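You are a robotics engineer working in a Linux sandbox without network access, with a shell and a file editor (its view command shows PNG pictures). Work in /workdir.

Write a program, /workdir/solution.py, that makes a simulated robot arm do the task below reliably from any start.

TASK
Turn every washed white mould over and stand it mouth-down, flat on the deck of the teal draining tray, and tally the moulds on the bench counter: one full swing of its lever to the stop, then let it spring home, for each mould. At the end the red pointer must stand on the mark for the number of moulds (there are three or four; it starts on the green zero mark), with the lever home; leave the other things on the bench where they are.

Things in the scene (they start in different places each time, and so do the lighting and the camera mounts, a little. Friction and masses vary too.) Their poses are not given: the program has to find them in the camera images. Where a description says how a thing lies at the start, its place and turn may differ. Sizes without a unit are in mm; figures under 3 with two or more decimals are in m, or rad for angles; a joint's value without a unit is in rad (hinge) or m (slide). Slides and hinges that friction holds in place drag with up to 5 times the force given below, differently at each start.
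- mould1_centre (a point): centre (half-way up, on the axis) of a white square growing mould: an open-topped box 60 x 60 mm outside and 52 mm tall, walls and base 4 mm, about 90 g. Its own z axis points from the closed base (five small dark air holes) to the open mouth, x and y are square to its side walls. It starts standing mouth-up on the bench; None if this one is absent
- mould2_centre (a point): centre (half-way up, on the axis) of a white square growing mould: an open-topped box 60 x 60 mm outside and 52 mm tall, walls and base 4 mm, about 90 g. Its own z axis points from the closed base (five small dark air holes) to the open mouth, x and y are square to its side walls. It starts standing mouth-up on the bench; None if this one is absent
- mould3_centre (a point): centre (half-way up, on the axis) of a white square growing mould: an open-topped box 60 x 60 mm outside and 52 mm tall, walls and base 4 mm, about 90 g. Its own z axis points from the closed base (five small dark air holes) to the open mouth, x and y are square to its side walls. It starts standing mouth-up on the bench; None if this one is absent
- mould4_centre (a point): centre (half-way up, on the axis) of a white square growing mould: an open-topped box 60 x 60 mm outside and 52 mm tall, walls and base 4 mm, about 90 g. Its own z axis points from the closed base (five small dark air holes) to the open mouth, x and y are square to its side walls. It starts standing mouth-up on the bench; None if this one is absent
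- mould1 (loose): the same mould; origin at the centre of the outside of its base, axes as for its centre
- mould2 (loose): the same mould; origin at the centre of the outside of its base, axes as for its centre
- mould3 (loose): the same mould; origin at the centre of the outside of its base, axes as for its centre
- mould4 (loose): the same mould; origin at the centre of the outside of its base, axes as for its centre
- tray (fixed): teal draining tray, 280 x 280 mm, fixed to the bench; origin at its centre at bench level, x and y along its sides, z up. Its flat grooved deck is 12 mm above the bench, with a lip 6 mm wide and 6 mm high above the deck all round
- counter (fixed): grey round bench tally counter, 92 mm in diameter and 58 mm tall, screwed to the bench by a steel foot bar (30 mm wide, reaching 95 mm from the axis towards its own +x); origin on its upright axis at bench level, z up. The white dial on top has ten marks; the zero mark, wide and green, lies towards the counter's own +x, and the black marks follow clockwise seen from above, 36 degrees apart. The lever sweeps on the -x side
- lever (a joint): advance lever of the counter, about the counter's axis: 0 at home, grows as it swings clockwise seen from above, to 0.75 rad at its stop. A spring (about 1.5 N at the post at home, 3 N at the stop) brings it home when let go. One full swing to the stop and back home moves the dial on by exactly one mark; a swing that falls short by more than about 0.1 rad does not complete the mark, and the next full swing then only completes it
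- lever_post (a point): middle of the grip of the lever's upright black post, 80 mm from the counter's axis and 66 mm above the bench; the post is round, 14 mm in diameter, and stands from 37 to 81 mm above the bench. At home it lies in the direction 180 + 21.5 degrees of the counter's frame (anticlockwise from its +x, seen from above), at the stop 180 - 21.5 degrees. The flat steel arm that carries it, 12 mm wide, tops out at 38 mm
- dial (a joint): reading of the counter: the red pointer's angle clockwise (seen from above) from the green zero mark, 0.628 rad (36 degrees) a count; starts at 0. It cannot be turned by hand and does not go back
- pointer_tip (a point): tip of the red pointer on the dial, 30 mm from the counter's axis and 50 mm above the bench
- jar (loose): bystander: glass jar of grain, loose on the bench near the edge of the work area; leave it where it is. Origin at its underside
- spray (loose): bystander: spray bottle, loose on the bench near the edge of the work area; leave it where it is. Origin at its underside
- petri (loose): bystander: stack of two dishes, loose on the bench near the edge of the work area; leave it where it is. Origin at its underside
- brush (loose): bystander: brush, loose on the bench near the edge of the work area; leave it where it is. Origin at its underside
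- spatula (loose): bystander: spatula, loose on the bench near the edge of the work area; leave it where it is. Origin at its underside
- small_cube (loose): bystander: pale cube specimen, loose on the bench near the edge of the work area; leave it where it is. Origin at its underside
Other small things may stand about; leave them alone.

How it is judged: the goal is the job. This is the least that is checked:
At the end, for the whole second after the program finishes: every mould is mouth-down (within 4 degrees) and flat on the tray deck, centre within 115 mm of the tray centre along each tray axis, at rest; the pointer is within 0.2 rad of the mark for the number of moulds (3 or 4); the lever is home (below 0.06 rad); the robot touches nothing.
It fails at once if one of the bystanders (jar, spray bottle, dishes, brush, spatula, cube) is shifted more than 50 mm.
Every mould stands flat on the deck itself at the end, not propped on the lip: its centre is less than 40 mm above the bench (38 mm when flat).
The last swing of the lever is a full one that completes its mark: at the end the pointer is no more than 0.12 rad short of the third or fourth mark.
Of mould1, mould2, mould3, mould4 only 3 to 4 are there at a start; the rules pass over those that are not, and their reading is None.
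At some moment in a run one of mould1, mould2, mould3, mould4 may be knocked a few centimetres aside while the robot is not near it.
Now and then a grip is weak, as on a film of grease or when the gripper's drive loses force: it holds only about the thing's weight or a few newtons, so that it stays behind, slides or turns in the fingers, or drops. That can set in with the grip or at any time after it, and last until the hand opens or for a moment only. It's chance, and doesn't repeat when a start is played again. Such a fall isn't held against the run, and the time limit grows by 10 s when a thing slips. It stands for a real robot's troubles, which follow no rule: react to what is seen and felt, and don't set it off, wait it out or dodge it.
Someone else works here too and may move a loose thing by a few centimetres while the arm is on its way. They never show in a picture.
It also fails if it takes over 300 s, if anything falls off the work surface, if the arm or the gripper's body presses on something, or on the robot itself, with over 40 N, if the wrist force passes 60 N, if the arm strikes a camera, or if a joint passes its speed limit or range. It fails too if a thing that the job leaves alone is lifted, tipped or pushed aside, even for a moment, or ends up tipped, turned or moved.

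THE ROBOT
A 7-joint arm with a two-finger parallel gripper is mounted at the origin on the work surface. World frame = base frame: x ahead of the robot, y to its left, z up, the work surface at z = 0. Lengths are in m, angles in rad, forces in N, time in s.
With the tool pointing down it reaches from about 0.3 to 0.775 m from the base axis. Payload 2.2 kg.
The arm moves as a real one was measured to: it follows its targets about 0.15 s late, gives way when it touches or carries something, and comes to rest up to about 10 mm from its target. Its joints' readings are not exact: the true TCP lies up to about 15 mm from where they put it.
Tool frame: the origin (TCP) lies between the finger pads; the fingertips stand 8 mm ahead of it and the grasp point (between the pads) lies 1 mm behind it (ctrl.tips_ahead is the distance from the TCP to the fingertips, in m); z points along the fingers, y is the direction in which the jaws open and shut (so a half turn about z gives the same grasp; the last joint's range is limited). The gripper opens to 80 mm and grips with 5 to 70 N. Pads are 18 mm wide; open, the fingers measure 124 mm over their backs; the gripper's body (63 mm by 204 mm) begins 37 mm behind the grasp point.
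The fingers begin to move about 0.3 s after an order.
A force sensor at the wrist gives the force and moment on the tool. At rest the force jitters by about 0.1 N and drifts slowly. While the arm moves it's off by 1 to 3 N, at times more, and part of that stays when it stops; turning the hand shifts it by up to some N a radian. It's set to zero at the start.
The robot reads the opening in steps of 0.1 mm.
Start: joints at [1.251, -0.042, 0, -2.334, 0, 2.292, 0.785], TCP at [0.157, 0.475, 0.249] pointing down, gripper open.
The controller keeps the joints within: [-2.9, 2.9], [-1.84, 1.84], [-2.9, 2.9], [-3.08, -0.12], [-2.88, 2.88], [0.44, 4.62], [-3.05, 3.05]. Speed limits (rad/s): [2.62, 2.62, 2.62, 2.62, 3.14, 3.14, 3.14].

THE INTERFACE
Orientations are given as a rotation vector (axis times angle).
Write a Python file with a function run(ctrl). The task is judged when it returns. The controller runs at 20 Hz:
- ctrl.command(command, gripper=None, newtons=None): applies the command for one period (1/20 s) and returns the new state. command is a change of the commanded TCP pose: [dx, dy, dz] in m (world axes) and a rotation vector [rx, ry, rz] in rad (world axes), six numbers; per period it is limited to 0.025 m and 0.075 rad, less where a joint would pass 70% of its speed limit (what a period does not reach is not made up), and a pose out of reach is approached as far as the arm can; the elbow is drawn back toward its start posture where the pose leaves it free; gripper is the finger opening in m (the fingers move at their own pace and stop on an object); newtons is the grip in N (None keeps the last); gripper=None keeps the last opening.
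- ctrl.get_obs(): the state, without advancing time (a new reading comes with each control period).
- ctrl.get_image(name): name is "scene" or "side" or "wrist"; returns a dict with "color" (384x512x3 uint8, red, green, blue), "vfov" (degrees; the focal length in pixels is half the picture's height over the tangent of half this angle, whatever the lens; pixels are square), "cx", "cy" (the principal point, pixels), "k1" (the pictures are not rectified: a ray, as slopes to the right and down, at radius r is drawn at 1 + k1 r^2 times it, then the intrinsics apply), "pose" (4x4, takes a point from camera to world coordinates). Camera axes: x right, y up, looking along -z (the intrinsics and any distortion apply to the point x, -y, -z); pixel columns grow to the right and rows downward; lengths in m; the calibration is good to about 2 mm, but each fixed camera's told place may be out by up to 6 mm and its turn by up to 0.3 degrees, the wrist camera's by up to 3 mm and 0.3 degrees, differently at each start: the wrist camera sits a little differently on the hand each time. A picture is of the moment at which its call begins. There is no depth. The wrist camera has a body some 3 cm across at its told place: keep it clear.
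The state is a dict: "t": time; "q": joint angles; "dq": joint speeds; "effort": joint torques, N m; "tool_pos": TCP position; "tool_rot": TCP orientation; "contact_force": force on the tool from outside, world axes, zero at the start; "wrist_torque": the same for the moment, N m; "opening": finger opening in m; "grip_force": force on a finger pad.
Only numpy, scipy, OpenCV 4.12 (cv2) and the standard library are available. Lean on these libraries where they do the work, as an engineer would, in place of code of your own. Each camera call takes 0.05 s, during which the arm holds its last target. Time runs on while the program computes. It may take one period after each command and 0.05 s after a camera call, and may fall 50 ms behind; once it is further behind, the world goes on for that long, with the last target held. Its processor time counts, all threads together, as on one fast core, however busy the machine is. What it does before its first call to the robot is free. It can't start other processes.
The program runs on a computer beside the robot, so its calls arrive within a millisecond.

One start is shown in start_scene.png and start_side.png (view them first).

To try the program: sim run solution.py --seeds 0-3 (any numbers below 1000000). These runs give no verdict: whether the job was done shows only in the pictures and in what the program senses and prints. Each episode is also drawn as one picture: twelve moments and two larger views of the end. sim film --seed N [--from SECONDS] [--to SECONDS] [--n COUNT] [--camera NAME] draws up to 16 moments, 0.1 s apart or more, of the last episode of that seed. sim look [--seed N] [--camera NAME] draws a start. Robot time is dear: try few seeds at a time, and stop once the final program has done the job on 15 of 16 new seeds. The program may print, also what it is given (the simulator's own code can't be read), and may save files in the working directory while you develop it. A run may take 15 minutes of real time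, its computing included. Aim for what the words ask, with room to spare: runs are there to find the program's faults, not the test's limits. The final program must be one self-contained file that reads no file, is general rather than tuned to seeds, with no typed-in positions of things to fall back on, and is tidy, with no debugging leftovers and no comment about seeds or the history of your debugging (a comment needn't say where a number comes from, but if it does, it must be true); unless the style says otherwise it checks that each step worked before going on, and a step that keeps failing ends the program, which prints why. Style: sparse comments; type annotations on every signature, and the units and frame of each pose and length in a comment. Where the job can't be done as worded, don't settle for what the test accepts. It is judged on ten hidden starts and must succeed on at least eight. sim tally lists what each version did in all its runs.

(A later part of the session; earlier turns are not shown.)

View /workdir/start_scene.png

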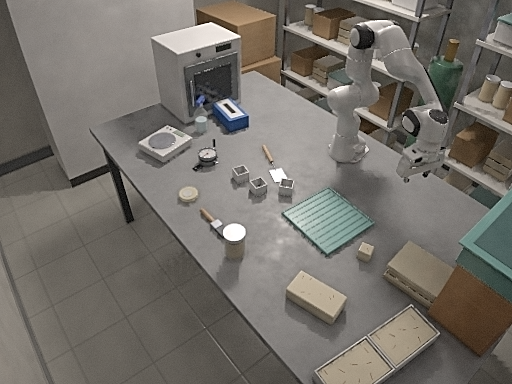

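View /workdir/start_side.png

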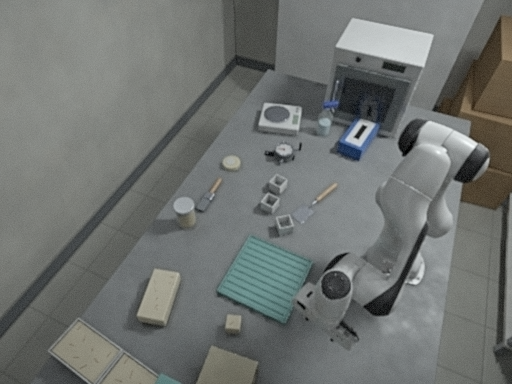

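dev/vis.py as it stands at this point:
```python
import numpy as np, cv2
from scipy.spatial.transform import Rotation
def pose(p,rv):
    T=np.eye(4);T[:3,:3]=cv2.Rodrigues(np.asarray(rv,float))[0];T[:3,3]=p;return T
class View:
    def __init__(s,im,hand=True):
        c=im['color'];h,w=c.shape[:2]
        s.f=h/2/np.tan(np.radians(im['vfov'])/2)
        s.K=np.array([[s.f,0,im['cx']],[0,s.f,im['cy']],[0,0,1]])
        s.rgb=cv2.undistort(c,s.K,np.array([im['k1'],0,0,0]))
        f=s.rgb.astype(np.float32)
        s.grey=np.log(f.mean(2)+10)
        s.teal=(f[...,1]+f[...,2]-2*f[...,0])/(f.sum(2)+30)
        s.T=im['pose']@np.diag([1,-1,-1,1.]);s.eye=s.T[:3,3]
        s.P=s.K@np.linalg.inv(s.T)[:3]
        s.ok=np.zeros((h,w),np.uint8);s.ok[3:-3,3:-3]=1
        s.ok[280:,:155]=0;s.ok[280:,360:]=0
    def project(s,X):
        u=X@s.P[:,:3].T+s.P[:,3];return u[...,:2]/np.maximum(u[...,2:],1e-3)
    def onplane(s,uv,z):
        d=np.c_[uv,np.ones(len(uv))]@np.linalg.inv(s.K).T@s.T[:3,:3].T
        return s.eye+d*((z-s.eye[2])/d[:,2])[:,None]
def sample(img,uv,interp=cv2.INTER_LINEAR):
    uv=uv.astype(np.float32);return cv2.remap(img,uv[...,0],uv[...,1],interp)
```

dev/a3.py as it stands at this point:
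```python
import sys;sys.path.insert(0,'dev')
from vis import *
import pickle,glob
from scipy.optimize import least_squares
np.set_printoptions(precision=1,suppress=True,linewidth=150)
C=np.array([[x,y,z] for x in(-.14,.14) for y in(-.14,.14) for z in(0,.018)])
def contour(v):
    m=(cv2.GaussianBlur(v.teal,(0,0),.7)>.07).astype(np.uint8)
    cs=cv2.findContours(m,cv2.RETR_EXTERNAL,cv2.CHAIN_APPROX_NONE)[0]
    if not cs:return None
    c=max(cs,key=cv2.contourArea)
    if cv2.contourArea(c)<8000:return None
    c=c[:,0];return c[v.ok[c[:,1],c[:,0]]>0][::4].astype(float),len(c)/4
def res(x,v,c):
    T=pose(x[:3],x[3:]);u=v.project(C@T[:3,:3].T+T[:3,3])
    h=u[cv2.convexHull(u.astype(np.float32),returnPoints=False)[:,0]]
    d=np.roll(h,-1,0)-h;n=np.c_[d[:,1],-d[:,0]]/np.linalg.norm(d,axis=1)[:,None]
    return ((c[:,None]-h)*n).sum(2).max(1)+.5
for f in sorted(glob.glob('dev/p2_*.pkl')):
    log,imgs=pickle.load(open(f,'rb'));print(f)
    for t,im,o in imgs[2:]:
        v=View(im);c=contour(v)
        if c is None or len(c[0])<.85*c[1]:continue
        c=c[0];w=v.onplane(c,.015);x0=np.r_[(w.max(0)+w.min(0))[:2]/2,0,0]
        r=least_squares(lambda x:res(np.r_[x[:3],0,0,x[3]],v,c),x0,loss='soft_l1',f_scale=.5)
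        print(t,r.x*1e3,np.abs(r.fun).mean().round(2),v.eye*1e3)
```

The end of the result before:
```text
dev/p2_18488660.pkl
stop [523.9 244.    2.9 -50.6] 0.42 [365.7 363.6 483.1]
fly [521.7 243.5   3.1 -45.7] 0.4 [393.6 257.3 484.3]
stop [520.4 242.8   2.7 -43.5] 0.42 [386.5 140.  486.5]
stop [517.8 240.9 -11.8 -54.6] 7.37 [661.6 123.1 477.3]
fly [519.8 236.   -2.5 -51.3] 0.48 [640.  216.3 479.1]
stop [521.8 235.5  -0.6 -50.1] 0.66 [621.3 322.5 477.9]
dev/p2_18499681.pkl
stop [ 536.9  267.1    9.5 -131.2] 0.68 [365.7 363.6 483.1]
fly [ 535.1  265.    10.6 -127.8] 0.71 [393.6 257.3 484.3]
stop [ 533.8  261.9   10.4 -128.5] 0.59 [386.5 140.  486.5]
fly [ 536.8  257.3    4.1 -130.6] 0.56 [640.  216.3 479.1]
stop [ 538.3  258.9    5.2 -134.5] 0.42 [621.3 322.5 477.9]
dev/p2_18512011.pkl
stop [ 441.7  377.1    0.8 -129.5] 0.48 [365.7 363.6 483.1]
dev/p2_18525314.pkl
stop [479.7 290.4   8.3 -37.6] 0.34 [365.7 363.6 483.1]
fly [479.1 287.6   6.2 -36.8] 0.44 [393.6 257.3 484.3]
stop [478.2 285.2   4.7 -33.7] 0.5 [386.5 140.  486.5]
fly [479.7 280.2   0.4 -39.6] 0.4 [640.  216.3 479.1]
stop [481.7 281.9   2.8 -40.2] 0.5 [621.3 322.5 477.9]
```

```bash
cd /workdir; cat >> dev/vis.py <<'E'
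import itertools
HALF=np.array([.03,.03,.026])
def box_edges(half,T,eye,hollow,n=9):
    e=(eye-T[:3,3])@T[:3,:3];up=T[2,:3]
    P=[];D=[];I=[];S=[];K=[]
    t=np.linspace(-.8,.8,n)
    for a in range(3):
        b,c=(a+1)%3,(a+2)%3
        for sb,sc in itertools.product((-1,1),repeat=2):
            vb,vc=sb*e[b]>half[b]+.005,sc*e[c]>half[c]+.005
            if not(vb or vc):continue
            p=np.zeros((n,3));p[:,a]=t*half[a];p[:,b]=sb*half[b];p[:,c]=sc*half[c]
            tb,tc=sb*up[b]>.8,sc*up[c]>.8
            i=np.zeros(3)
            if tb or(not tc and vb):i[c]=-sc
            else:i[b]=-sb
            P.append(p);D.append(np.eye(3)[a]);I.append(i);S.append(float(tb or tc));K.append(0 if tb or tc else 1)
    if hollow and e[2]>half[2]+.02:
        for a in(0,1):
            for s in(-1,1):
                p=np.zeros((n,3));p[:,a]=t*.026;p[:,1-a]=s*.026;p[:,2]=half[2]
                P.append(p);D.append(np.eye(3)[a]);I.append(s*np.eye(3)[1-a]);S.append(float(up[2]>.8));K.append(2)
    r=lambda x:np.repeat(np.array(x),n,0)
    return np.vstack(P),r(D),r(I),r(S),r(K)
def match(v,img,T,edges,reach):
    P,D,I,S,K=edges;R=T[:3,:3];X=P@R.T+T[:3,3]
    u=v.project(X);d=v.project(X+1e-3*D@R.T)-u;i=v.project(X+1e-3*I@R.T)-u
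    n=np.c_[-d[:,1],d[:,0]]/np.linalg.norm(d,axis=1)[:,None];n*=np.where((n*i).sum(1)<0,-1,1)[:,None]
    step=max(.5,reach/8);k=int(np.ceil(reach/step))+1;o=np.arange(-k,k+1)*step
    tan=np.c_[-n[:,1],n[:,0]][:,None]*1.2
    q=u[:,None]+o[None,:,None]*n[:,None];h=n[:,None]
    g=sum(sample(img,q+h+w*tan)-sample(img,q-h+w*tan) for w in(-1,0,1))/3
    g=np.where(S[:,None]>0,np.maximum(g,-.3*g),np.abs(g))
    j=np.argmax((g*np.exp(-.5*(o/reach)**2))[:,1:-1],1)+1;r=np.arange(len(j))
    a,b,c=g[r,j-1],g[r,j],g[r,j+1]
    off=o[j]+step*np.clip(.5*(c-a)/np.maximum(2*b-a-c,1e-6),-.5,.5)
    ok=sample(v.ok,u[:,None],cv2.INTER_NEAREST)[:,0]>0
    return X,u,n,off,b,ok
def fit(views,T,model,chan,reaches,tilt=0.,zs=.01,full=.15):
    T=T.copy();z0=T[2,3]
    for reach in reaches:
        H=np.zeros((6,6));g=np.zeros(6)
        for v in views:
            px=v.f/np.linalg.norm(T[:3,3]-v.eye);rp=max(reach*px,1.5)
            E=model(T,v.eye)
            X,u,n,off,b,ok=match(v,getattr(v,chan),T,E,rp)
            w=ok*np.minimum(b/full,1)/(1+(off/(.5*rp))**2)*np.where(E[4]==1,.5,1)
            dep=X@v.P[2,:3]+v.P[2,3]
            a=(n@v.P[:2,:3]-(n*u).sum(1)[:,None]*v.P[2,:3])/dep[:,None]
            J=np.c_[a,np.cross(X-T[:3,3],a)];w=w/rp**2
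            H+=J.T@(J*w[:,None]);g+=J.T@(w*off)
        pr=1/np.array([.05,.05,zs,max(tilt,1e-5),max(tilt,1e-5),1])**2
        g[2]+=pr[2]*(z0-T[2,3])
        x=np.linalg.solve(H+np.diag(pr),g)
        T[:3,3]+=x[:3];T[:3,:3]=cv2.Rodrigues(x[3:])[0]@T[:3,:3]
    return T
def mould(T,eye):return box_edges(HALF,T,eye,True)
def propose(v,z=.058,thr=.05):
    px=.002
    w=v.onplane(np.array([[0,0],[511,0],[0,383],[511,383.]]),z)[:,:2]
    c=np.clip(w,v.eye[:2]-.45,v.eye[:2]+.45);lo,hi=c.min(0),c.max(0);mid=(lo+hi)/2
    out=[]
    N=int(np.linalg.norm(hi-lo)/px*.9)
    img=cv2.GaussianBlur(v.red,(0,0),max(.5,.4*px*v.f/(v.eye[2]-z)))
    for yaw in np.arange(0,np.pi/2,np.pi/24):
        cs,sn=np.cos(yaw)*px,np.sin(yaw)*px
        A=np.array([[cs,-sn,0],[sn,cs,0],[0,0,z],[0,0,1]]);A[:2,2]=mid-A[:2,:2]@[N/2,N/2]
        W=cv2.warpPerspective(img,v.P@A,(N,N),flags=cv2.INTER_LINEAR|cv2.WARP_INVERSE_MAP,borderMode=cv2.BORDER_REPLICATE)
        gx=cv2.blur(np.clip(cv2.Sobel(W,-1,1,0,ksize=1),-.2,.2),(1,23));gy=cv2.blur(np.clip(cv2.Sobel(W,-1,0,1,ksize=1),-.2,.2),(23,1))
        kx,ky=np.ones((1,3),np.uint8),np.ones((3,1),np.uint8);h=15
        s=[cv2.dilate(gx,kx)[h:-h,:-2*h],cv2.dilate(-gx,kx)[h:-h,2*h:],cv2.dilate(gy,ky)[:-2*h,h:-h],cv2.dilate(-gy,ky)[2*h:,h:-h]]
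        sc=.5*np.minimum(np.minimum(s[0],s[1]),np.minimum(s[2],s[3]))+.125*(s[0]+s[1]+s[2]+s[3])
        r,c=np.nonzero((sc>thr)&(sc>=cv2.dilate(sc,np.ones((9,9),np.uint8))))
        out+=[(sc[i,j],(A@[j+h,i+h,1])[:2],yaw) for i,j in zip(r,c)]
    out.sort(key=lambda x:-x[0]);keep=[]
    for o in out:
        if all(np.linalg.norm(o[1]-k[1])>.04 for k in keep):keep.append(o)
    return keep
E
sed -i 's/        s.teal=/        s.red=np.log(f[...,0]+10)\n        s.teal=/' dev/vis.py
cat > dev/a4.py <<'E'
import sys;sys.path.insert(0,'dev')
from vis import *
import pickle,glob,time
cv2.setNumThreads(1)
np.set_printoptions(precision=1,suppress=True,linewidth=150)
for f in sorted(glob.glob('dev/p2_*.pkl')):
    log,imgs=pickle.load(open(f,'rb'));print(f);A=[]
    for k,(t,im,o) in enumerate(imgs[2:]):
        v=View(im);t0=time.time();pr=propose(v);t1=time.time()
        for s,xy,yaw in pr:
            T=fit([v],pose([*xy,.026],[0,0,yaw]),mould,'red',[.005,.004,.003,.002,.0015,.001])
            E=mould(T,v.eye);X,u,n,off,b,ok=match(v,v.red,T,E,1.5)
            q=np.minimum(b/.15,1)*ok
            if ok.mean()>.7:A.append((k,s,*T[:3,3],np.arctan2(T[1,0],T[0,0])%(np.pi/2),*[q[E[4]==i].mean() if (E[4]==i).any() else 0 for i in range(3)]))
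    print(t1-t0,time.time()-t1,len(pr))
    A=np.array(A);good=A[(A[:,6]>.6)&(A[:,8]>.6)];bad=A[~((A[:,6]>.6)&(A[:,8]>.6))]
    good=good[np.argsort((good[:,3]/.05).round()*100+good[:,0],kind='stable')]
    print(good*[1,100,1e3,1e3,1e3,57.3,10,10,10]);print('bad',len(bad));print(bad[np.argsort(-bad[:,6]-bad[:,8])][:6]*[1,100,1e3,1e3,1e3,57.3,10,10,10])
E
python3 dev/a4.py
```

```text
dev/p2_18488660.pkl
0.0399019718170166 0.051128387451171875 13
[[   4.    19.7  557.6 -243.7   37.2   15.7    9.9    9.4    9.6]
 [   5.    17.7  555.9 -246.5   35.1   15.2    9.7    9.3    9.7]
 [   6.    17.4  553.6 -248.    33.1   15.1    9.7    9.3   10. ]
 [   7.    17.1  550.9 -248.7   31.    15.8    9.9    9.9    9.8]
 [   8.    20.   551.  -249.    30.5   16.    10.     9.3    9.9]
 [   9.    20.   548.8 -250.1   31.6   15.    10.     9.2    9.8]
 [  10.    20.   551.2 -250.7   33.6   15.3   10.     8.5   10. ]
 [  11.    20.   553.9 -250.8   34.2   15.1   10.     8.6   10. ]
 [  12.     8.1  555.6 -251.2   33.8   15.     7.2    8.1    8.3]
 [   4.    18.4  651.3 -209.3   37.1    0.2   10.     9.9   10. ]
 [   5.    15.2  649.2 -211.7   35.8    0.2    9.4    9.3    9.4]
 [   6.    13.8  646.  -213.    34.4    0.8    9.3    9.6    9.5]
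 [   7.    14.8  643.6 -213.8   31.3    1.8    9.5   10.     9. ]
 [   8.    12.8  643.8 -213.9   30.9    2.     8.9   10.    10. ]
 [   9.    20.   642.  -214.9   31.1    1.    10.    10.    10. ]
 [  10.    20.   644.4 -215.5   36.1    1.    10.     0.    10. ]
 [  11.    20.   647.3 -214.7   37.6    0.7   10.     9.    10. ]
 [  12.    20.   649.5 -213.9   38.6    0.7   10.     8.4   10. ]
 [   8.    15.6  678.2  -63.1   27.    73.8    9.3    9.2    9.7]
 [   9.    20.   675.7  -64.8   29.4   73.5   10.     9.2    9.9]
 [  10.    19.   677.8  -65.4   31.2   73.4   10.     9.4   10. ]
 [  11.    20.   680.5  -65.    31.9   73.5   10.     0.    10. ]
 [  12.    20.   682.6  -64.5   36.3   73.5   10.     9.9    9.7]
 [  13.    20.   684.7  -63.7   37.2   73.5    9.9    9.6    9.9]]
bad 127
[[   3.    14.6  241.6  118.5   19.1   17.3    8.6    8.8    5.1]
 [  11.     7.9  404.1 -104.4   30.4   67.3    7.6    2.     4.9]
 [   1.    10.9  442.8  461.5   20.9   26.2    6.9    3.4    5. ]
 [  10.     5.1  616.5   97.7   19.1   88.8    5.1    4.4    6.7]
 [   5.     6.1  683.9  -61.4   32.    73.7    5.3    9.3    6.4]
 [  11.     6.   599.7 -227.9   21.9   22.4    5.8    4.4    5.9]]
dev/p2_18499681.pkl
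0.0398714542388916 0.07831931114196777 19
[[   4.    20.   612.6 -216.4   36.2   13.5   10.     7.3   10. ]
 [   5.    20.   610.3 -218.3   35.6   13.9   10.     6.8   10. ]
 [   6.    20.   608.4 -219.7   33.3   13.6   10.     8.1   10. ]
 [   7.    20.   606.7 -220.    29.8   14.3   10.     8.4    9.9]
 [   8.    20.   605.9 -220.2   30.5   14.4   10.     8.7    9.6]
 [   9.    20.   604.5 -221.6   33.8   13.9    9.7   10.     9.3]
 [  10.    20.   605.8 -221.9   32.4   13.7   10.     9.5   10. ]
 [  11.    20.   608.3 -221.9   34.1   13.8   10.     7.6   10. ]
 [  12.    19.8  610.5 -221.7   35.4   13.6   10.     8.5   10. ]
 [   2.    13.8  522.6  -59.4   34.1   50.9    8.3    7.9    8.6]
 [   3.    19.6  521.2  -60.8   34.5   50.    10.     9.4   10. ]
 [   4.    20.   519.7  -62.9   33.9   50.6   10.     8.5   10. ]
 [   5.    19.9  517.9  -64.9   32.4   50.5    9.9   10.     9.9]
 [   6.    15.4  515.8  -66.4   31.    51.     9.9   10.     9.8]
 [   7.    16.   513.8  -66.9   28.    51.4    9.9   10.     9.6]
 [   8.    15.3  513.5  -66.9   27.9   51.3    9.4    9.5    9.4]
 [  10.    16.2  513.2  -68.2   29.1   50.6    8.7   10.     8.9]
 [  11.    15.6  516.1  -68.3   31.6   51.3    9.7   10.     9.7]
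 [  12.    20.   518.   -67.9   32.6   51.     9.9   10.     9.9]
 [  13.    19.4  519.2  -67.4   32.7   50.6    7.5    8.     8.1]
 [  14.    12.   520.6  -67.2   32.7   50.9    6.9    7.8    8.3]
 [   2.    19.8  548.9   46.9   35.2   32.5   10.     8.6   10. ]
 [   3.    19.7  547.6   45.5   34.8   33.    10.     9.7   10. ]
 [   4.    19.4  546.    43.2   34.4   33.    10.    10.    10. ]
 [   5.    19.4  544.4   40.9   32.6   33.8   10.     9.9    9.8]
 [   6.    18.7  542.5   39.1   30.6   33.7    9.7    9.6    9.8]
 [   7.     9.2  540.9   40.    25.8   33.2    6.3    9.7    7.1]
 [   8.    14.7  540.    39.4   26.3   33.2    9.6    9.9    9.9]
 [  10.    13.6  540.4   37.5   28.9   33.5    9.6   10.     9.6]
 [  11.    15.   543.1   37.5   31.3   33.6    9.6   10.     9.9]
 [  12.    20.   544.7   38.1   32.1   33.8    9.8   10.     9.8]
 [  13.    20.   545.8   38.8   31.7   33.3   10.     8.5   10. ]
 [  14.    19.9  547.7   39.9   34.    33.4   10.     7.9   10. ]
 [  15.     6.4  548.5   39.6   32.1   33.2    6.7    8.6    7.2]]
bad 147
[[   3.    12.1  243.3  121.9   21.8   83.4    8.8    4.4    4.8]
 [  10.     6.7  566.8 -464.3   18.6   87.8    6.6    3.6    5.5]
 [   1.     5.2  549.4   48.5   30.6   32.6    5.8    7.8    5.8]
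 [   4.    11.2  236.4  115.7   16.9   35.3    6.     7.4    5. ]
 [  12.     5.   641.6  223.    33.7   82.1    4.1    7.6    6.9]
 [   3.     6.6  436.3  352.6   18.5   82.1    5.2    4.1    5.7]]
dev/p2_18512011.pkl
0.03660297393798828 0.06278657913208008 16
[[   4.    19.4  440.9 -178.6   31.3   42.4   10.     8.6   10. ]
 [   5.    20.   438.9 -180.3   30.9   42.2   10.     8.     9.9]
 [   6.    19.9  436.9 -181.9   29.4   42.8   10.    10.     9.9]
 [   7.    19.8  434.7 -182.4   27.3   42.1   10.     9.7    9.7]
 [   8.    19.2  434.4 -182.9   28.4   42.2    9.7   10.     9.3]
 [   9.    12.2  432.3 -183.8   28.8   42.7    7.6    7.8    8.6]
 [  10.    13.9  433.8 -184.2   28.7   42.5    9.3    9.4    9.4]
 [  11.    18.   436.5 -184.1   29.6   42.     7.7    7.3    7.8]
 [   2.    19.9  617.5  -29.8   34.8    8.9   10.     6.9   10. ]
 [   2.    12.8  427.5  -54.1   29.7   49.5    7.8    5.8    8.3]
 [   3.    20.   616.4  -31.6   34.     8.7   10.     7.    10. ]
 [   3.    19.8  426.   -55.1   30.3   50.    10.     6.6   10. ]
 [   4.    20.   614.2  -33.7   34.2    8.5   10.     7.9   10. ]
 [   4.    20.   424.4  -57.3   29.3   50.2   10.     9.9   10. ]
 [   5.    20.   612.4  -35.9   32.3    9.    10.     7.7   10. ]
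 [   5.    20.   422.8  -58.9   28.4   50.1   10.    10.    10. ]
 [   6.    20.   421.   -60.8   28.7   50.1   10.     9.8    9.3]
 [   6.    18.5  610.9  -37.3   29.1    8.9   10.     9.1   10. ]
 [   7.    18.6  418.6  -60.8   25.    49.6    9.3    9.9    9.5]
 [   7.    17.7  609.3  -37.    24.9    8.8   10.     9.2   10. ]
 [   8.    19.4  608.1  -37.4   25.3    8.6   10.     9.5    9.9]
 [   9.    19.8  605.6  -38.3   25.8    9.    10.     9.9    9.9]
 [  10.    19.3  607.9  -39.8   29.3    9.1   10.     9.9    9.7]
 [  11.    20.   610.3  -39.4   31.5    8.4   10.     9.8    9.6]
 [  11.    11.8  420.3  -62.3   27.9   50.     8.9    9.3    9.3]
 [  12.    19.9  612.3  -38.7   32.7    9.4    9.9   10.     9.7]
 [  12.    13.9  422.2  -62.    28.6   49.8    9.     9.2    9.5]
 [  13.    19.8  614.1  -38.    33.4    8.9   10.     9.8    9.9]
 [  14.    20.   615.6  -37.3   34.1    8.7   10.     9.6   10. ]]
bad 97
[[  3.   11.7 240.6 123.   22.4  73.5   8.1   6.7   5.3]
 [  8.   12.5 418.  -60.5  24.3  49.5   6.    7.3   7.4]
 [ 11.    5.4 536.6 219.1  20.   82.9   4.4   2.3   5.9]
 [  4.    9.  241.4 110.8  22.   52.6   6.1   3.    4.3]
 [ 14.    7.4 554.9 431.3  15.8  83.4   5.7   6.7   4.5]
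 [  2.    6.7 544.5 442.1  16.   82.4   5.6   1.7   4.6]]
dev/p2_18525314.pkl
0.03776144981384277 0.0924990177154541 24
[[  2.   20.  440.4 -39.1  31.4  57.7  10.    9.7  10. ]
 [  3.   19.7 439.  -40.5  30.8  57.7  10.   10.   10. ]
 [  4.   20.  437.3 -42.5  30.3  58.1  10.   10.   10. ]
 [  5.   20.  435.6 -44.3  29.   57.8  10.   10.   10. ]
 [  6.   20.  433.9 -46.2  26.7  57.8  10.    9.5   9.6]
 [  6.    6.2 686.4 -41.7  27.3  53.2   6.4   8.    6.7]
 [  7.   20.  431.8 -47.2  24.3  57.6   9.4  10.    9.6]
 [  7.    8.1 683.8 -42.3  24.2  52.4   6.7   9.1   6.9]
 [  8.   20.  682.8 -42.2  24.3  53.   10.    9.6  10. ]
 [  8.   13.8 431.3 -46.7  23.1  57.3   8.5   8.    9.2]
 [  9.   15.7 679.9 -44.2  25.9  52.9   9.3   9.9   9.6]
 [ 10.   20.  682.  -44.5  28.3  52.7   9.3  10.    9.4]
 [ 11.   20.  684.5 -43.9  31.5  53.1  10.    0.    9.5]
 [ 11.   11.3 434.  -47.9  28.1  57.9   9.    9.9   9.1]
 [ 12.   20.  686.5 -43.3  33.5  53.6  10.   10.    9.9]
 [ 12.   12.8 435.6 -47.3  28.5  57.8   9.1   9.4   9.3]
 [ 13.   19.8 688.5 -42.2  35.4  53.1  10.    9.6   9.9]
 [ 14.   16.7 690.2 -41.7  35.9  52.7   8.3   9.7   8.9]
 [ 10.   19.9 557.5  23.2  24.    7.9   9.4  10.    9.1]
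 [ 10.    7.4 696.7  11.1  29.5  69.6   6.1   6.1   6.4]
 [ 11.   19.8 560.5  22.9  28.    7.9   9.2  10.    9.2]
 [ 12.   16.3 562.7  23.7  30.6   7.8   9.1  10.    9. ]
 [ 13.   16.7 564.5  24.6  31.4   8.5   9.1  10.    9.2]
 [  2.   20.  567.5  32.1  33.6   8.7  10.    7.8  10. ]
 [  3.   20.  566.2  30.9  33.    8.   10.    7.5  10. ]
 [  4.   20.  564.2  28.6  32.3   8.4  10.    8.3  10. ]
 [  5.   20.  563.1  26.6  28.9   8.5  10.    9.3  10. ]
 [  6.   20.  561.4  25.1  25.6   8.2  10.    8.5  10. ]
 [  7.   20.  559.6  25.5  21.3   8.5  10.    8.4  10. ]
 [  8.   20.  558.5  25.2  21.4   8.2  10.    9.2  10. ]
 [  8.   17.3 715.3  68.8  22.3  68.2   8.9   8.    9.7]
 [ 10.   20.  714.2  63.9  29.5  69.4  10.    9.8   9.5]
 [ 11.   20.  716.8  67.1  28.3  69.1  10.    9.3   9.6]
 [ 12.   20.  718.6  67.5  33.   68.9  10.   10.   10. ]
 [ 13.   20.  720.6  68.5  34.6  68.8  10.    8.9  10. ]
 [ 14.   20.  722.2  69.4  35.9  68.8  10.    8.   10. ]
 [ 14.   16.3 566.1  26.1  33.8   8.3   9.3  10.    9. ]
 [ 15.   16.8 723.9  70.1  37.   68.    8.3   6.9   9.2]]
bad 162
[[  1.   18.4 413.  499.3  16.7  39.4   9.1   4.    5. ]
 [  3.   12.2 242.  117.9  19.1  84.2   8.    6.2   5.6]
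 [  8.    6.8 708.4   1.6  30.5  62.6   7.2   6.6   5.5]
 [  2.    5.3 572.7 332.   18.7  87.9   5.2   1.5   5.8]
 [  0.    7.3 368.3 219.4  11.8  88.1   5.2   7.1   5.7]
 [  2.    5.2 570.7 233.2  16.5  89.9   5.2   6.6   5.6]]
```

```bash
cd /workdir; cat > dev/a5.py <<'E'
import sys;sys.path.insert(0,'dev')
from vis import *
import pickle,glob,time
from scipy.optimize import least_squares
np.set_printoptions(precision=1,suppress=True,linewidth=150)
DH=[(0,.333,0),(0,0,-np.pi/2),(0,.316,np.pi/2),(.0825,0,np.pi/2),(-.0825,.384,-np.pi/2),(0,0,np.pi/2),(.088,0,np.pi/2)]
F=pose([0,0,.2112],[0,0,-np.pi/4])
def fk(q):
    T=np.eye(4)
    for (a,d,al),t in zip(DH,q):
        c,s,ca,sa=np.cos(t),np.sin(t),np.cos(al),np.sin(al)
        T=T@np.array([[c,-s,0,a],[s*ca,c*ca,-sa,-d*sa],[s*sa,c*sa,ca,d*ca],[0,0,0,1]])
    return T@F
CM=np.array([[x,y,.026] for x in(-.028,.028) for y in(-.028,.028)])
for f in sorted(glob.glob('dev/p2_*.pkl'))+sorted(glob.glob('dev/p1_*.pkl')):
    log,imgs=pickle.load(open(f,'rb'));obs=[];objs=[]
    for k,(t,im,o) in enumerate(imgs):
        if t in('scene','side'):continue
        v=View(im);M=np.linalg.inv(fk(o['q']))@v.T
        for s,xy,yaw in propose(v,thr=.1):
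            T=fit([v],pose([*xy,.026],[0,0,yaw]),mould,'red',[.005,.004,.003,.002,.0015,.001],tilt=.02)
            E=mould(T,v.eye);X,u,n,off,b,ok=match(v,v.red,T,E,1.5)
            q=np.minimum(b/.15,1)*ok
            if min(q[E[4]==0].mean(),q[E[4]==2].mean())<.88:continue
            j=[i for i,O in enumerate(objs) if np.linalg.norm(O[:2]-T[:2,3])<.03]
            if not j:objs.append(np.r_[T[:2,3],np.arctan2(T[1,0],T[0,0])]);j=[len(objs)-1]
            j=j[0];dy=np.round((objs[j][2]-np.arctan2(T[1,0],T[0,0]))/(np.pi/2))*np.pi/2
            T=T@pose([0,0,0],[0,0,dy])
            obs.append((o['q'],M,v.K,j,v.project(CM@T[:3,:3].T+T[:3,3])))
    def res(x,sq):
        r=[]
        for q,M,K,j,u in obs:
            O=x[13+3*j:16+3*j];T=np.linalg.inv(fk(q+x[:7])@M@pose(x[7:10],x[10:13]))@pose([*O[:2],.026],[0,0,O[2]])
            p=(CM@T[:3,:3].T+T[:3,3])@K.T;r.append((p[:,:2]/p[:,2:]-u).ravel()/.4)
        return np.r_[np.concatenate(r),x[:7]/sq,x[7:10]/.002,x[10:13]/.003]
    for sq in(1e-6,.01):
        r=least_squares(res,np.r_[np.zeros(13),np.ravel(objs)],args=(sq,),x_scale=.01)
        print(f[-12:],len(obs),'rms px %.2f'%(np.sqrt(np.mean(r.fun[:-13]**2))*.4),r.x[:7]*1e3,r.x[7:13]*1e3)
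E
python3 dev/a5.py
```

```text
18488660.pkl 23 rms px 0.92 [-0.  0. -0. -0.  0. -0.  0.] [ 18.8  -9.8   5.8 -14.5  -9.2  23.5]
18488660.pkl 23 rms px 0.17 [-0.   8.8  5.1 -3.8 19.  -3.6 -0.6] [-0.5 -1.2  0.3  1.3  0.1  0.1]
18499681.pkl 28 rms px 0.92 [ 0.  0. -0. -0.  0. -0.  0.] [ 34.4 -25.4   4.  -21.  -10.6  18.7]
18499681.pkl 28 rms px 0.16 [ 0.   9.4  4.7 -3.5 18.  -3.  -1.8] [-0.1 -1.3 -0.1  0.1  0.7  0.1]
18512011.pkl 26 rms px 0.99 [ 0.  0. -0. -0.  0. -0.  0.] [ 34.  -20.    1.9 -11.1  -6.2  19.5]
18512011.pkl 26 rms px 0.15 [ 0.   8.1  5.7 -4.9 18.5 -2.5 -2.1] [-0.1 -0.9 -1.5 -0.6  1.   0.2]
18525314.pkl 32 rms px 0.81 [ 0.  0. -0. -0.  0. -0.  0.] [ 30.6 -20.   -0.2  -9.3 -13.2  18.5]
18525314.pkl 32 rms px 0.19 [-0.   6.8  5.3 -4.5 18.9 -3.1 -1.6] [-0.7 -1.4 -1.9 -1.3 -2.8 -1. ]
1_182446.pkl 20 rms px 2.17 [-0.  0.  0. -0.  0. -0.  0.] [ 14.   -9.4  -5.4  -3.  -21.6   9.4]
1_182446.pkl 20 rms px 0.20 [-0.   7.6  5.4 -2.6 19.2 -5.1 -1. ] [ 2.2 -3.3 -0.8 -0.   0.4 -0.3]
1_182458.pkl 7 rms px 0.50 [ 0.  0. -0. -0.  0. -0.  0.] [  3.7  -2.6   5.1  -4.7 -21.3  12.1]
1_182458.pkl 7 rms px 0.10 [-0.   8.8 -2.5 -1.5 14.9 -4.9  4. ] [ 0.1 -1.7  0.5  0.5 -0.4  0.2]
```

```bash
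cd /workdir; cat > dev/a6.py <<'E'
import sys;sys.path.insert(0,'dev')
from vis import *
import pickle,glob,time
cv2.setNumThreads(1)
exec(open('dev/a5.py').read().split("CM=")[0])
dq=np.array([0,8,5.3,-4,18.8,-3.1,-1.5])*1e-3
def hmap(V):
    px=.0025;lo=np.array([.15,-.7]);shape=(560,320) # rows y, cols x
    zs=np.arange(-.006,.24,.006)
    best=np.zeros(shape,np.float32);bz=np.zeros(shape,np.float32);S=[]
    im=[cv2.GaussianBlur(v.red,(0,0),.8) for v in V]
    for z in zs:
        sx,sy,e,n=np.zeros((4,*shape),np.float32)
        for v,I in zip(V,im):
            c=(v.onplane(np.array([[0,0],[511,0],[0,383],[511,383.]]),z)[:,:2]-lo)/px
            a=np.clip(c.min(0),0,shape[::-1]).astype(int);b=np.clip(c.max(0),0,shape[::-1]).astype(int)
            if (b-a).min()<4:continue
            A=np.array([[px,0,lo[0]+a[0]*px],[0,px,lo[1]+a[1]*px],[0,0,z],[0,0,1]]);sz=tuple(b-a)
            W=cv2.warpPerspective(I,v.P@A,sz,flags=cv2.INTER_LINEAR|cv2.WARP_INVERSE_MAP,borderMode=cv2.BORDER_REPLICATE)
            ok=cv2.warpPerspective(v.ok,v.P@A,sz,flags=cv2.INTER_NEAREST|cv2.WARP_INVERSE_MAP).astype(np.float32)
            gx=cv2.Sobel(W,-1,1,0,ksize=1);gy=cv2.Sobel(W,-1,0,1,ksize=1)
            m=gx*gx+gy*gy;w=ok/(m+.07**2)
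            s=np.s_[a[1]:b[1],a[0]:b[0]]
            sx[s]+=(gx*gx-gy*gy)*w;sy[s]+=2*gx*gy*w;n[s]+=ok
        S.append(cv2.blur(np.hypot(sx,sy)/(n+1.5),(3,3)))
    return zs,np.array(S)
out=[]
for f in sorted(glob.glob('dev/p2_*.pkl')):
    log,imgs=pickle.load(open(f,'rb'));V=[]
    for t,im,o in imgs[2:]:
        im=dict(im);im['pose']=fk(o['q']+dq)@np.linalg.inv(fk(o['q']))@im['pose'];V.append(View(im))
    t0=time.time();zs,S=hmap(V);print(time.time()-t0)
    b=S.max(0);z=zs[S.argmax(0)]
    c=cv2.applyColorMap(np.clip(z/.15*255,0,255).astype(np.uint8),cv2.COLORMAP_TURBO)*(b>.36)[...,None]
    out.append(np.hstack([c,cv2.cvtColor((b*300).clip(0,255).astype(np.uint8),cv2.COLOR_GRAY2BGR)]))
cv2.imwrite('dev/m.png',cv2.resize(np.vstack([np.hstack(out[:2]),np.hstack(out[2:])]),None,fx=1.4,fy=1.4,interpolation=cv2.INTER_NEAREST))
log,imgs=pickle.load(open('dev/p1_182446.pkl','rb'))
t,im,o=[i for i in imgs if i[0]=='wrist'][5]
im=dict(im);im['pose']=fk(o['q']+dq)@np.linalg.inv(fk(o['q']))@im['pose'];v=View(im)
c=v.onplane(np.array([[260,150.]]),.05)[0];px=.00025
A=np.array([[px,0,c[0]-.1],[0,-px,c[1]+.1],[0,0,.05],[0,0,1]])
cv2.imwrite('dev/c.png',cv2.warpPerspective(v.rgb[...,::-1],v.P@A,(800,800),flags=cv2.INTER_CUBIC|cv2.WARP_INVERSE_MAP))
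E
python3 dev/a6.py
```

View /workdir/dev/m.png

View /workdir/dev/c.png

```text
1.0303497314453125
1.032820463180542
0.9951627254486084
0.9967708587646484
```

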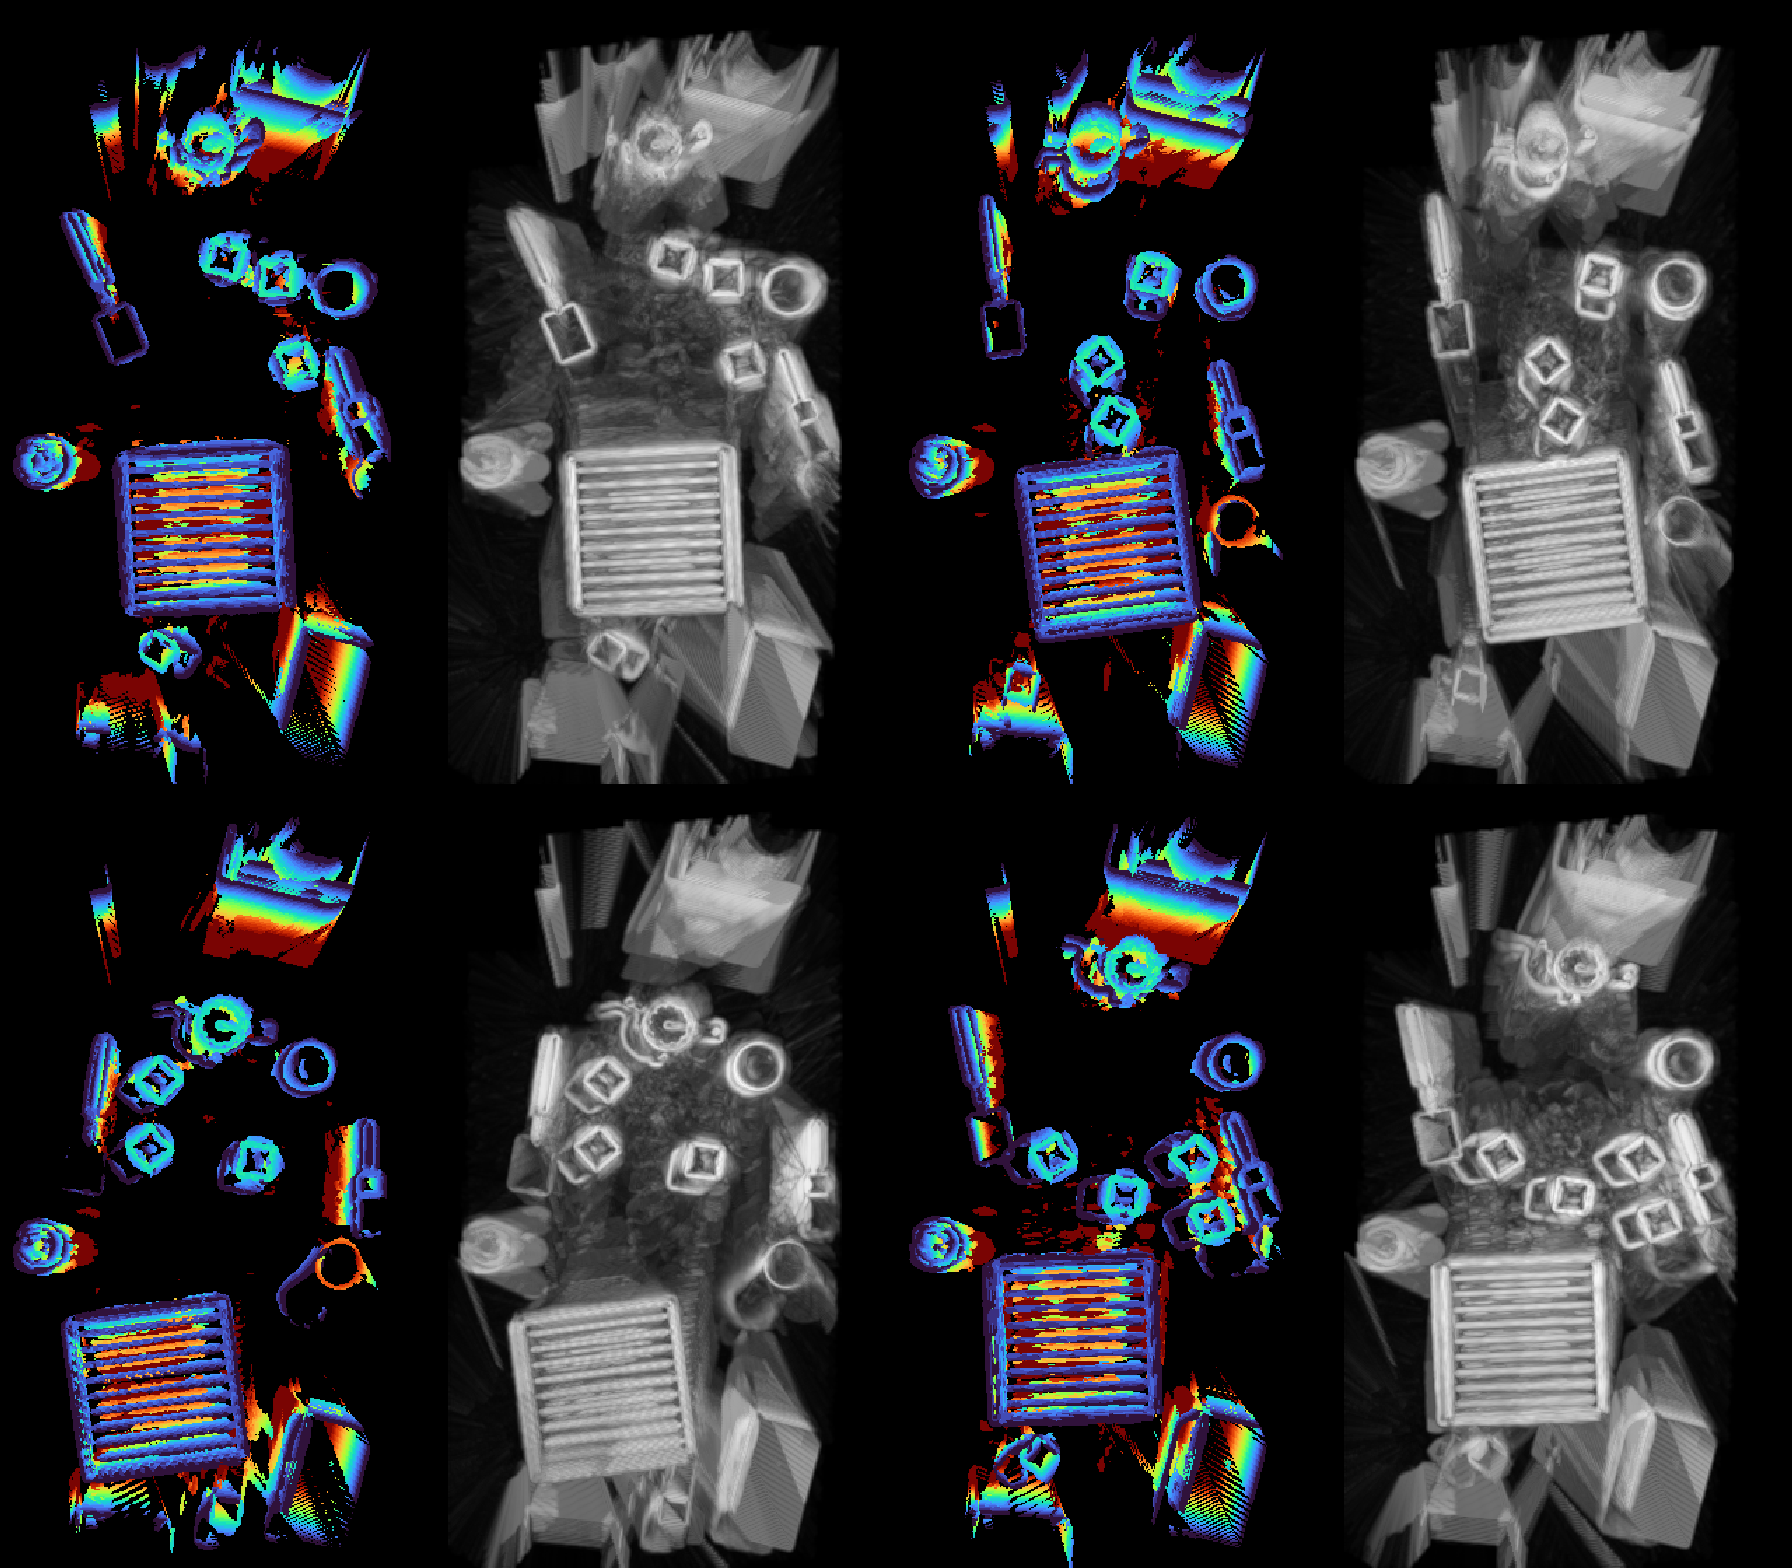

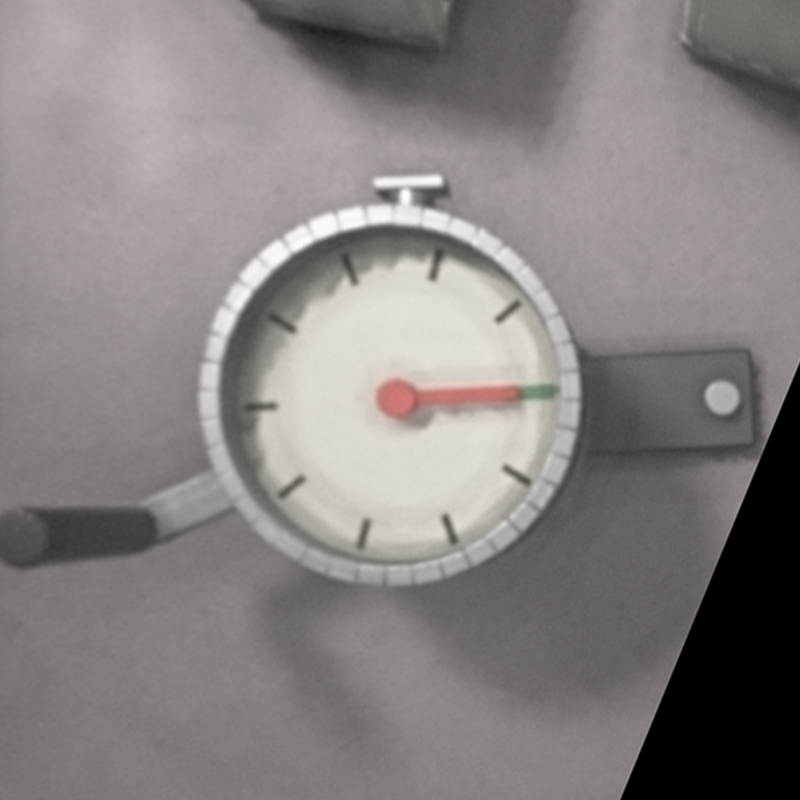

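```bash
cd /workdir; cat > solution.py <<'E'
"""Turn the moulds mouth-down onto the draining tray and tally them on the counter.

A mould is turned over in two quarter turns about the jaw axis, with a regrasp on the tray.

Lengths are in m, angles in rad and forces in N, in the world frame unless a comment says otherwise.
A "pose" is a 4x4 matrix from a thing's own frame to the world. A mould's pose is that of its centre.
A "goal" is a TCP pose with the jaw axis level: (x, y, z, heading, tilt). The heading is the bearing
of the hand's camera side; a positive tilt leans the hand over to that side.
"""
from __future__ import annotations

import itertools
from collections import deque
from dataclasses import dataclass
from typing import Any, Callable, Iterator

import cv2
import numpy as np
from scipy import ndimage, optimize

Array = np.ndarray
QUARTER = np.pi / 2
PERIOD = 0.05  # s

# Things, each in its own frame (m, rad).
MOULD_HALF = np.array([0.030, 0.030, 0.026])
MOULD_WALL = 0.004
TRAY_HALF = np.array([0.140, 0.140, 0.018])
DECK_HALF, DECK_Z = 0.134, 0.012
COUNTER_RADIUS, COUNTER_TOP, POINTER_Z = 0.046, 0.058, 0.050
POST_ORBIT, POST_RADIUS, POST_TOP = 0.080, 0.007, 0.081
LEVER_HOME, LEVER_SWING, MARK = np.radians(201.5), 0.75, np.radians(36)
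UP, SIDE, DOWN = 1, 0, -1

# Arm: modified Denavit-Hartenberg rows (a, d in m; twist in rad) and joint data (rad, rad/s).
LINKS = [(0, 0.333, 0), (0, 0, -QUARTER), (0, 0.316, QUARTER), (0.0825, 0, QUARTER),
         (-0.0825, 0.384, -QUARTER), (0, 0, QUARTER), (0.088, 0, QUARTER)]
Q_START = np.array([1.251, -0.042, 0, -2.334, 0, 2.292, 0.785])
Q_LOW = np.array([-2.7, -1.7, -2.7, -2.95, -2.6, 0.6, -2.85])
Q_HIGH = np.array([2.7, 1.7, 2.7, -0.75, 2.6, 3.0, 2.85])  # clear of the elbow and wrist singularities
Q_SPEED = np.array([2.62, 2.62, 2.62, 2.62, 3.14, 3.14, 3.14])

OPEN = 0.077  # m between the pads
GRIP = 45.0  # N
INSET = 0.015  # m from a mould's faces to the grasp point
HOVER = 0.05  # m above a grasp or a set-down
AMPLE = 0.016  # m of clearance beyond which more is no better
LEAST = 0.002  # m of clearance that a plan must have


class Setback(Exception):
    """A step did not work; look again and retry."""


class GiveUp(Exception):
    """The job cannot be finished."""


# ---------------------------------------------------------------- geometry

def make_pose(position: Any, rotvec: Any = (0, 0, 0)) -> Array:
    pose = np.eye(4)
    pose[:3, :3] = cv2.Rodrigues(np.array(rotvec, float))[0]
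    pose[:3, 3] = position
    return pose


def apply(pose: Array, points: Array) -> Array:
    return points @ np.swapaxes(pose[..., :3, :3], -1, -2) + pose[..., None, :3, 3]


def local(pose: Array, points: Array) -> Array:
    return (points - pose[:3, 3]) @ pose[:3, :3]


def bearing(vector: Array) -> Array:
    return np.arctan2(vector[..., 1], vector[..., 0])


def wrap(angle: Any, about: Any = 0.0) -> Array:
    return (angle - about + np.pi) % (2 * np.pi) - np.pi + about


def apart(a: Array, b: Array) -> float:
    """Level distance (m) between two poses."""
    return float(np.linalg.norm(a[:2, 3] - b[:2, 3]))


def box_distance(pose: Array, half: Array, points: Array) -> Array:
    over = np.abs(local(pose, points)) - half
    x, y, z = over[..., 0], over[..., 1], over[..., 2]
    outside = np.sqrt(np.maximum(x, 0) ** 2 + np.maximum(y, 0) ** 2 + np.maximum(z, 0) ** 2)
    return outside + np.minimum(np.maximum(np.maximum(x, y), z), 0)


def make_goals(position: Array, heading: Any, tilt: Any) -> Array:
    """Goals with the heading unwound into the range of the last joint."""
    goals = np.empty(np.shape(position)[:-1] + (5,))
    goals[..., :3] = position
    goals[..., 3] = wrap(heading, bearing(goals) + Q_START[6])
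    goals[..., 4] = tilt
    return goals


def raised(goals: Array, height: float) -> Array:
    return goals + [0, 0, height, 0, 0]


def goal_pose(goals: Array) -> Array:
    ch, sh = np.cos(goals[..., 3]), np.sin(goals[..., 3])
    ct, st = np.cos(goals[..., 4]), np.sin(goals[..., 4])
    pose = np.zeros(goals.shape[:-1] + (4, 4))
    pose[..., :3, 0] = np.stack([ch * ct, sh * ct, -st], -1)
    pose[..., :2, 1] = np.stack([sh, -ch], -1)
    pose[..., :3, 2] = np.stack([-ch * st, -sh * st, -ct], -1)
    pose[..., :3, 3] = goals[..., :3]
    pose[..., 3, 3] = 1
    return pose


def pose_error(target: Array, pose: Array) -> Array:
    """Small shift (m) and turn (rad), in world axes, from pose to target."""
    turn = target[..., :3, :3] @ np.swapaxes(pose[..., :3, :3], -1, -2)
    axis = turn[..., [2, 0, 1], [1, 2, 0]] - turn[..., [1, 2, 0], [2, 0, 1]]
    return np.concatenate([target[..., :3, 3] - pose[..., :3, 3], axis / 2], -1)


def stance(mould: Array) -> int:
    return int(round(mould[2, 2] / 1.414))


def footprint(mould: Array) -> Array:
    """Corners and edge middles of a mould (m, world)."""
    grid = np.array([p for p in itertools.product((-1, 0, 1), repeat=3) if np.abs(p).sum() > 1])
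    return apply(mould, grid * MOULD_HALF)


# ---------------------------------------------------------------- arm model

LINK_POSES = [make_pose((0, 0, 0), (twist, 0, 0)) @ make_pose((a, 0, d)) for a, d, twist in LINKS]
TCP_POSE = make_pose((0, 0, 0.2112), (0, 0, -np.pi / 4))  # in the last link's frame
# Balls (x, y, z, radius in m) round the forearm and the wrist, in the frame of the link indexed.
ARM_BALLS = {4: np.array([[0, 0.075, 0, 0.058], [0, 0.075, -0.07, 0.055], [0, 0.03, -0.15, 0.06],
                          [0, 0, -0.23, 0.065]]),
             5: np.array([[0, 0, 0, 0.06], [0.05, 0.03, 0, 0.055], [0.088, 0.04, 0, 0.055]])}


def link_poses(q: Array) -> Array:
    """Poses of the seven links and, last, of the TCP."""
    turns = np.zeros(q.shape + (4, 4))
    turns[..., 0, 0] = turns[..., 1, 1] = np.cos(q)
    turns[..., 1, 0], turns[..., 0, 1] = np.sin(q), -np.sin(q)
    turns[..., 2, 2] = turns[..., 3, 3] = 1
    poses, pose = [], np.eye(4)
    for i, link in enumerate(LINK_POSES):
        pose = pose @ link @ turns[..., i, :, :]
        poses.append(pose)
    return np.stack(poses + [pose @ TCP_POSE], -3)


def tcp_pose(q: Array) -> Array:
    return link_poses(q)[..., 7, :, :]


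def predict_joints(q: Array, route: Array, pull: float) -> tuple[Array, Array]:
    """Joint angles that the controller would take along a route of goals, and whether it can follow."""
    history, elbow = [], np.array([0, 1, 1, 1, 1, 1, 0])
    for target in goal_pose(route):
        poses = link_poses(q)
        axes, tcp = poses[..., :7, :3, 2], poses[..., 7, :, :]
        jac_t = np.concatenate([np.cross(axes, tcp[..., None, :3, 3] - poses[..., :7, :3, 3]), axes], -1)
        jac = np.swapaxes(jac_t, -1, -2)
        drift = (pull * elbow * (Q_START - q))[..., None]
        error = pose_error(target, tcp)[..., None] - jac @ drift
        q = q + (drift + jac_t @ np.linalg.solve(jac @ jac_t + 1e-4 * np.eye(6), error))[..., 0]
        history.append(q)
    qs = np.array(history)
    arrived = np.linalg.norm(pose_error(goal_pose(route[-1]), tcp_pose(q)), axis=-1) < 0.02
    return qs, arrived & ((qs > Q_LOW) & (qs < Q_HIGH)).all(axis=(0, -1))


def hand_balls(opening: float) -> Array:
    """Balls (x, y, z, radius in m, tool frame) that outline fingers, body, camera and flange."""
    balls = []
    for side, x in itertools.product((-1, 1), (-0.009, 0, 0.009)):
        for z, thick in ((0.008, 0.015), (-0.006, 0.017), (-0.022, 0.022)):
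            balls += [(x, side * opening / 2, z, 0), (x, side * (opening / 2 + thick), z, 0)]
    balls += itertools.product((-0.0315, 0, 0.0315), np.linspace(-0.102, 0.102, 15), [-0.038], [0])
    balls += itertools.product((-0.0315, 0.0315), np.linspace(-0.102, 0.102, 7), (-0.065, -0.095), [0])
    balls += [(0.0734, 0, -0.0844, 0.022), (0.05, 0, -0.0844, 0.018)]
    balls += [(0, 0, z, 0.048) for z in (-0.125, -0.165, -0.205)]
    balls += [(0, y, -0.13, 0.035) for y in (-0.06, 0.06)]
    return np.array(balls, float)


HAND = hand_balls(OPEN)
LOADED_HAND = np.vstack([HAND, [0, 0, 0.018, 0.052]])


def blend(goals: list[Array], pace: float = 1.0) -> Array:
    """One goal per period along a smooth route through the given ones, its corners rounded."""
    legs = [leg for leg in np.diff(goals, axis=0) if np.abs(leg).max() > 1e-4] or [np.zeros(5)]
    spans = [max(np.linalg.norm(leg[:3]) / 0.27, np.linalg.norm(leg[3:]) / 0.8,
                 1.7 * np.linalg.norm(leg[:3]) ** 0.5, 0.2) / pace for leg in legs]
    starts = np.cumsum([0] + [a - 0.4 * min(a, b) for a, b in zip(spans, spans[1:])])
    times = np.arange(PERIOD, starts[-1] + spans[-1] + PERIOD, PERIOD)[:, None]
    shares = (1 - np.cos(np.pi * np.clip((times - starts) / spans, 0, 1))) / 2
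    return goals[0] + shares @ np.array(legs)


# ---------------------------------------------------------------- pictures

@dataclass
class Shot:
    image: dict[str, Any]
    q: Array  # joint readings, rad


@dataclass
class Calibration:
    joints: Array  # rad to add to the joint readings
    mount: Array  # correction of the wrist camera's pose, in its own frame

    def camera(self, q: Array, told: Array) -> Array:
        return tcp_pose(q + self.joints) @ np.linalg.inv(tcp_pose(q)) @ told @ self.mount


def sample(image: Array, pixels: Array) -> Array:
    return cv2.remap(image, pixels.astype(np.float32), None, cv2.INTER_LINEAR)


class View:
    """A rectified wrist picture with its calibrated projection."""

    def __init__(self, shot: Shot, calibration: Calibration) -> None:
        image = shot.image
        rows, cols = image["color"].shape[:2]
        self.shot = shot
        self.focal = rows / 2 / np.tan(np.radians(image["vfov"]) / 2)
        matrix = np.array([[self.focal, 0, image["cx"]], [0, self.focal, image["cy"]], [0, 0, 1]])
        self.lens = matrix @ np.diag([1, -1, -1])
        self.rgb = cv2.undistort(image["color"], matrix, np.array([image["k1"], 0, 0, 0])).astype(np.float32)
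        self.light = np.log(self.rgb[..., 0] + 10)  # red sets white off best against teal
        self.clear = np.zeros((rows, cols), np.float32)
        self.clear[3:-3, 3:-3] = 1
        self.clear[280:, :160] = self.clear[280:, 355:] = 0  # the open fingers
        self.corners = np.array([[0, 0], [cols, 0], [0, rows], [cols, rows]])
        self.recalibrate(calibration)

    def recalibrate(self, calibration: Calibration) -> None:
        pose = calibration.camera(self.shot.q, self.shot.image["pose"])
        self.eye = pose[:3, 3]
        self.matrix = self.lens @ np.linalg.inv(pose)[:3]

    def project(self, points: Array) -> Array:
        rays = points @ self.matrix[:, :3].T + self.matrix[:, 3]
        return rays[..., :2] / np.maximum(rays[..., 2:], 1e-3)

    def on_plane(self, pixels: Array, z: Any) -> Array:
        rays = np.c_[pixels, np.ones(len(pixels))] @ np.linalg.inv(self.matrix[:, :3]).T
        return self.eye + rays * ((z - self.eye[2]) / np.minimum(rays[:, 2], -0.1))[..., None]

    def sees(self, points: Array) -> Array:
        return sample(self.clear, self.project(points)[None])[0] > 0.5

    def plan(self, image: Array, corner: Array, z: float, cell: float, size: Any, turn: float = 0.0) -> Array:
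        """The image laid on the level plane at z: columns along x and rows along y, both turned by turn."""
        c, s = cell * np.cos(turn), cell * np.sin(turn)
        grid = np.array([[c, -s, corner[0]], [s, c, corner[1]], [0, 0, z], [0, 0, 1]])
        return cv2.warpPerspective(image, self.matrix @ grid, tuple(int(n) for n in size),
                                   flags=cv2.INTER_LINEAR | cv2.WARP_INVERSE_MAP, borderMode=cv2.BORDER_REPLICATE)

    def tint(self, weights: tuple[int, int, int]) -> Array:
        """Brightness-free colour contrast, relative to the bench that fills most of the picture."""
        tint = self.rgb @ np.float32(weights) / (self.rgb @ np.ones(3, np.float32) + 30)
        return tint - np.clip(np.median(tint[::8, ::8]), -0.04, 0.04)


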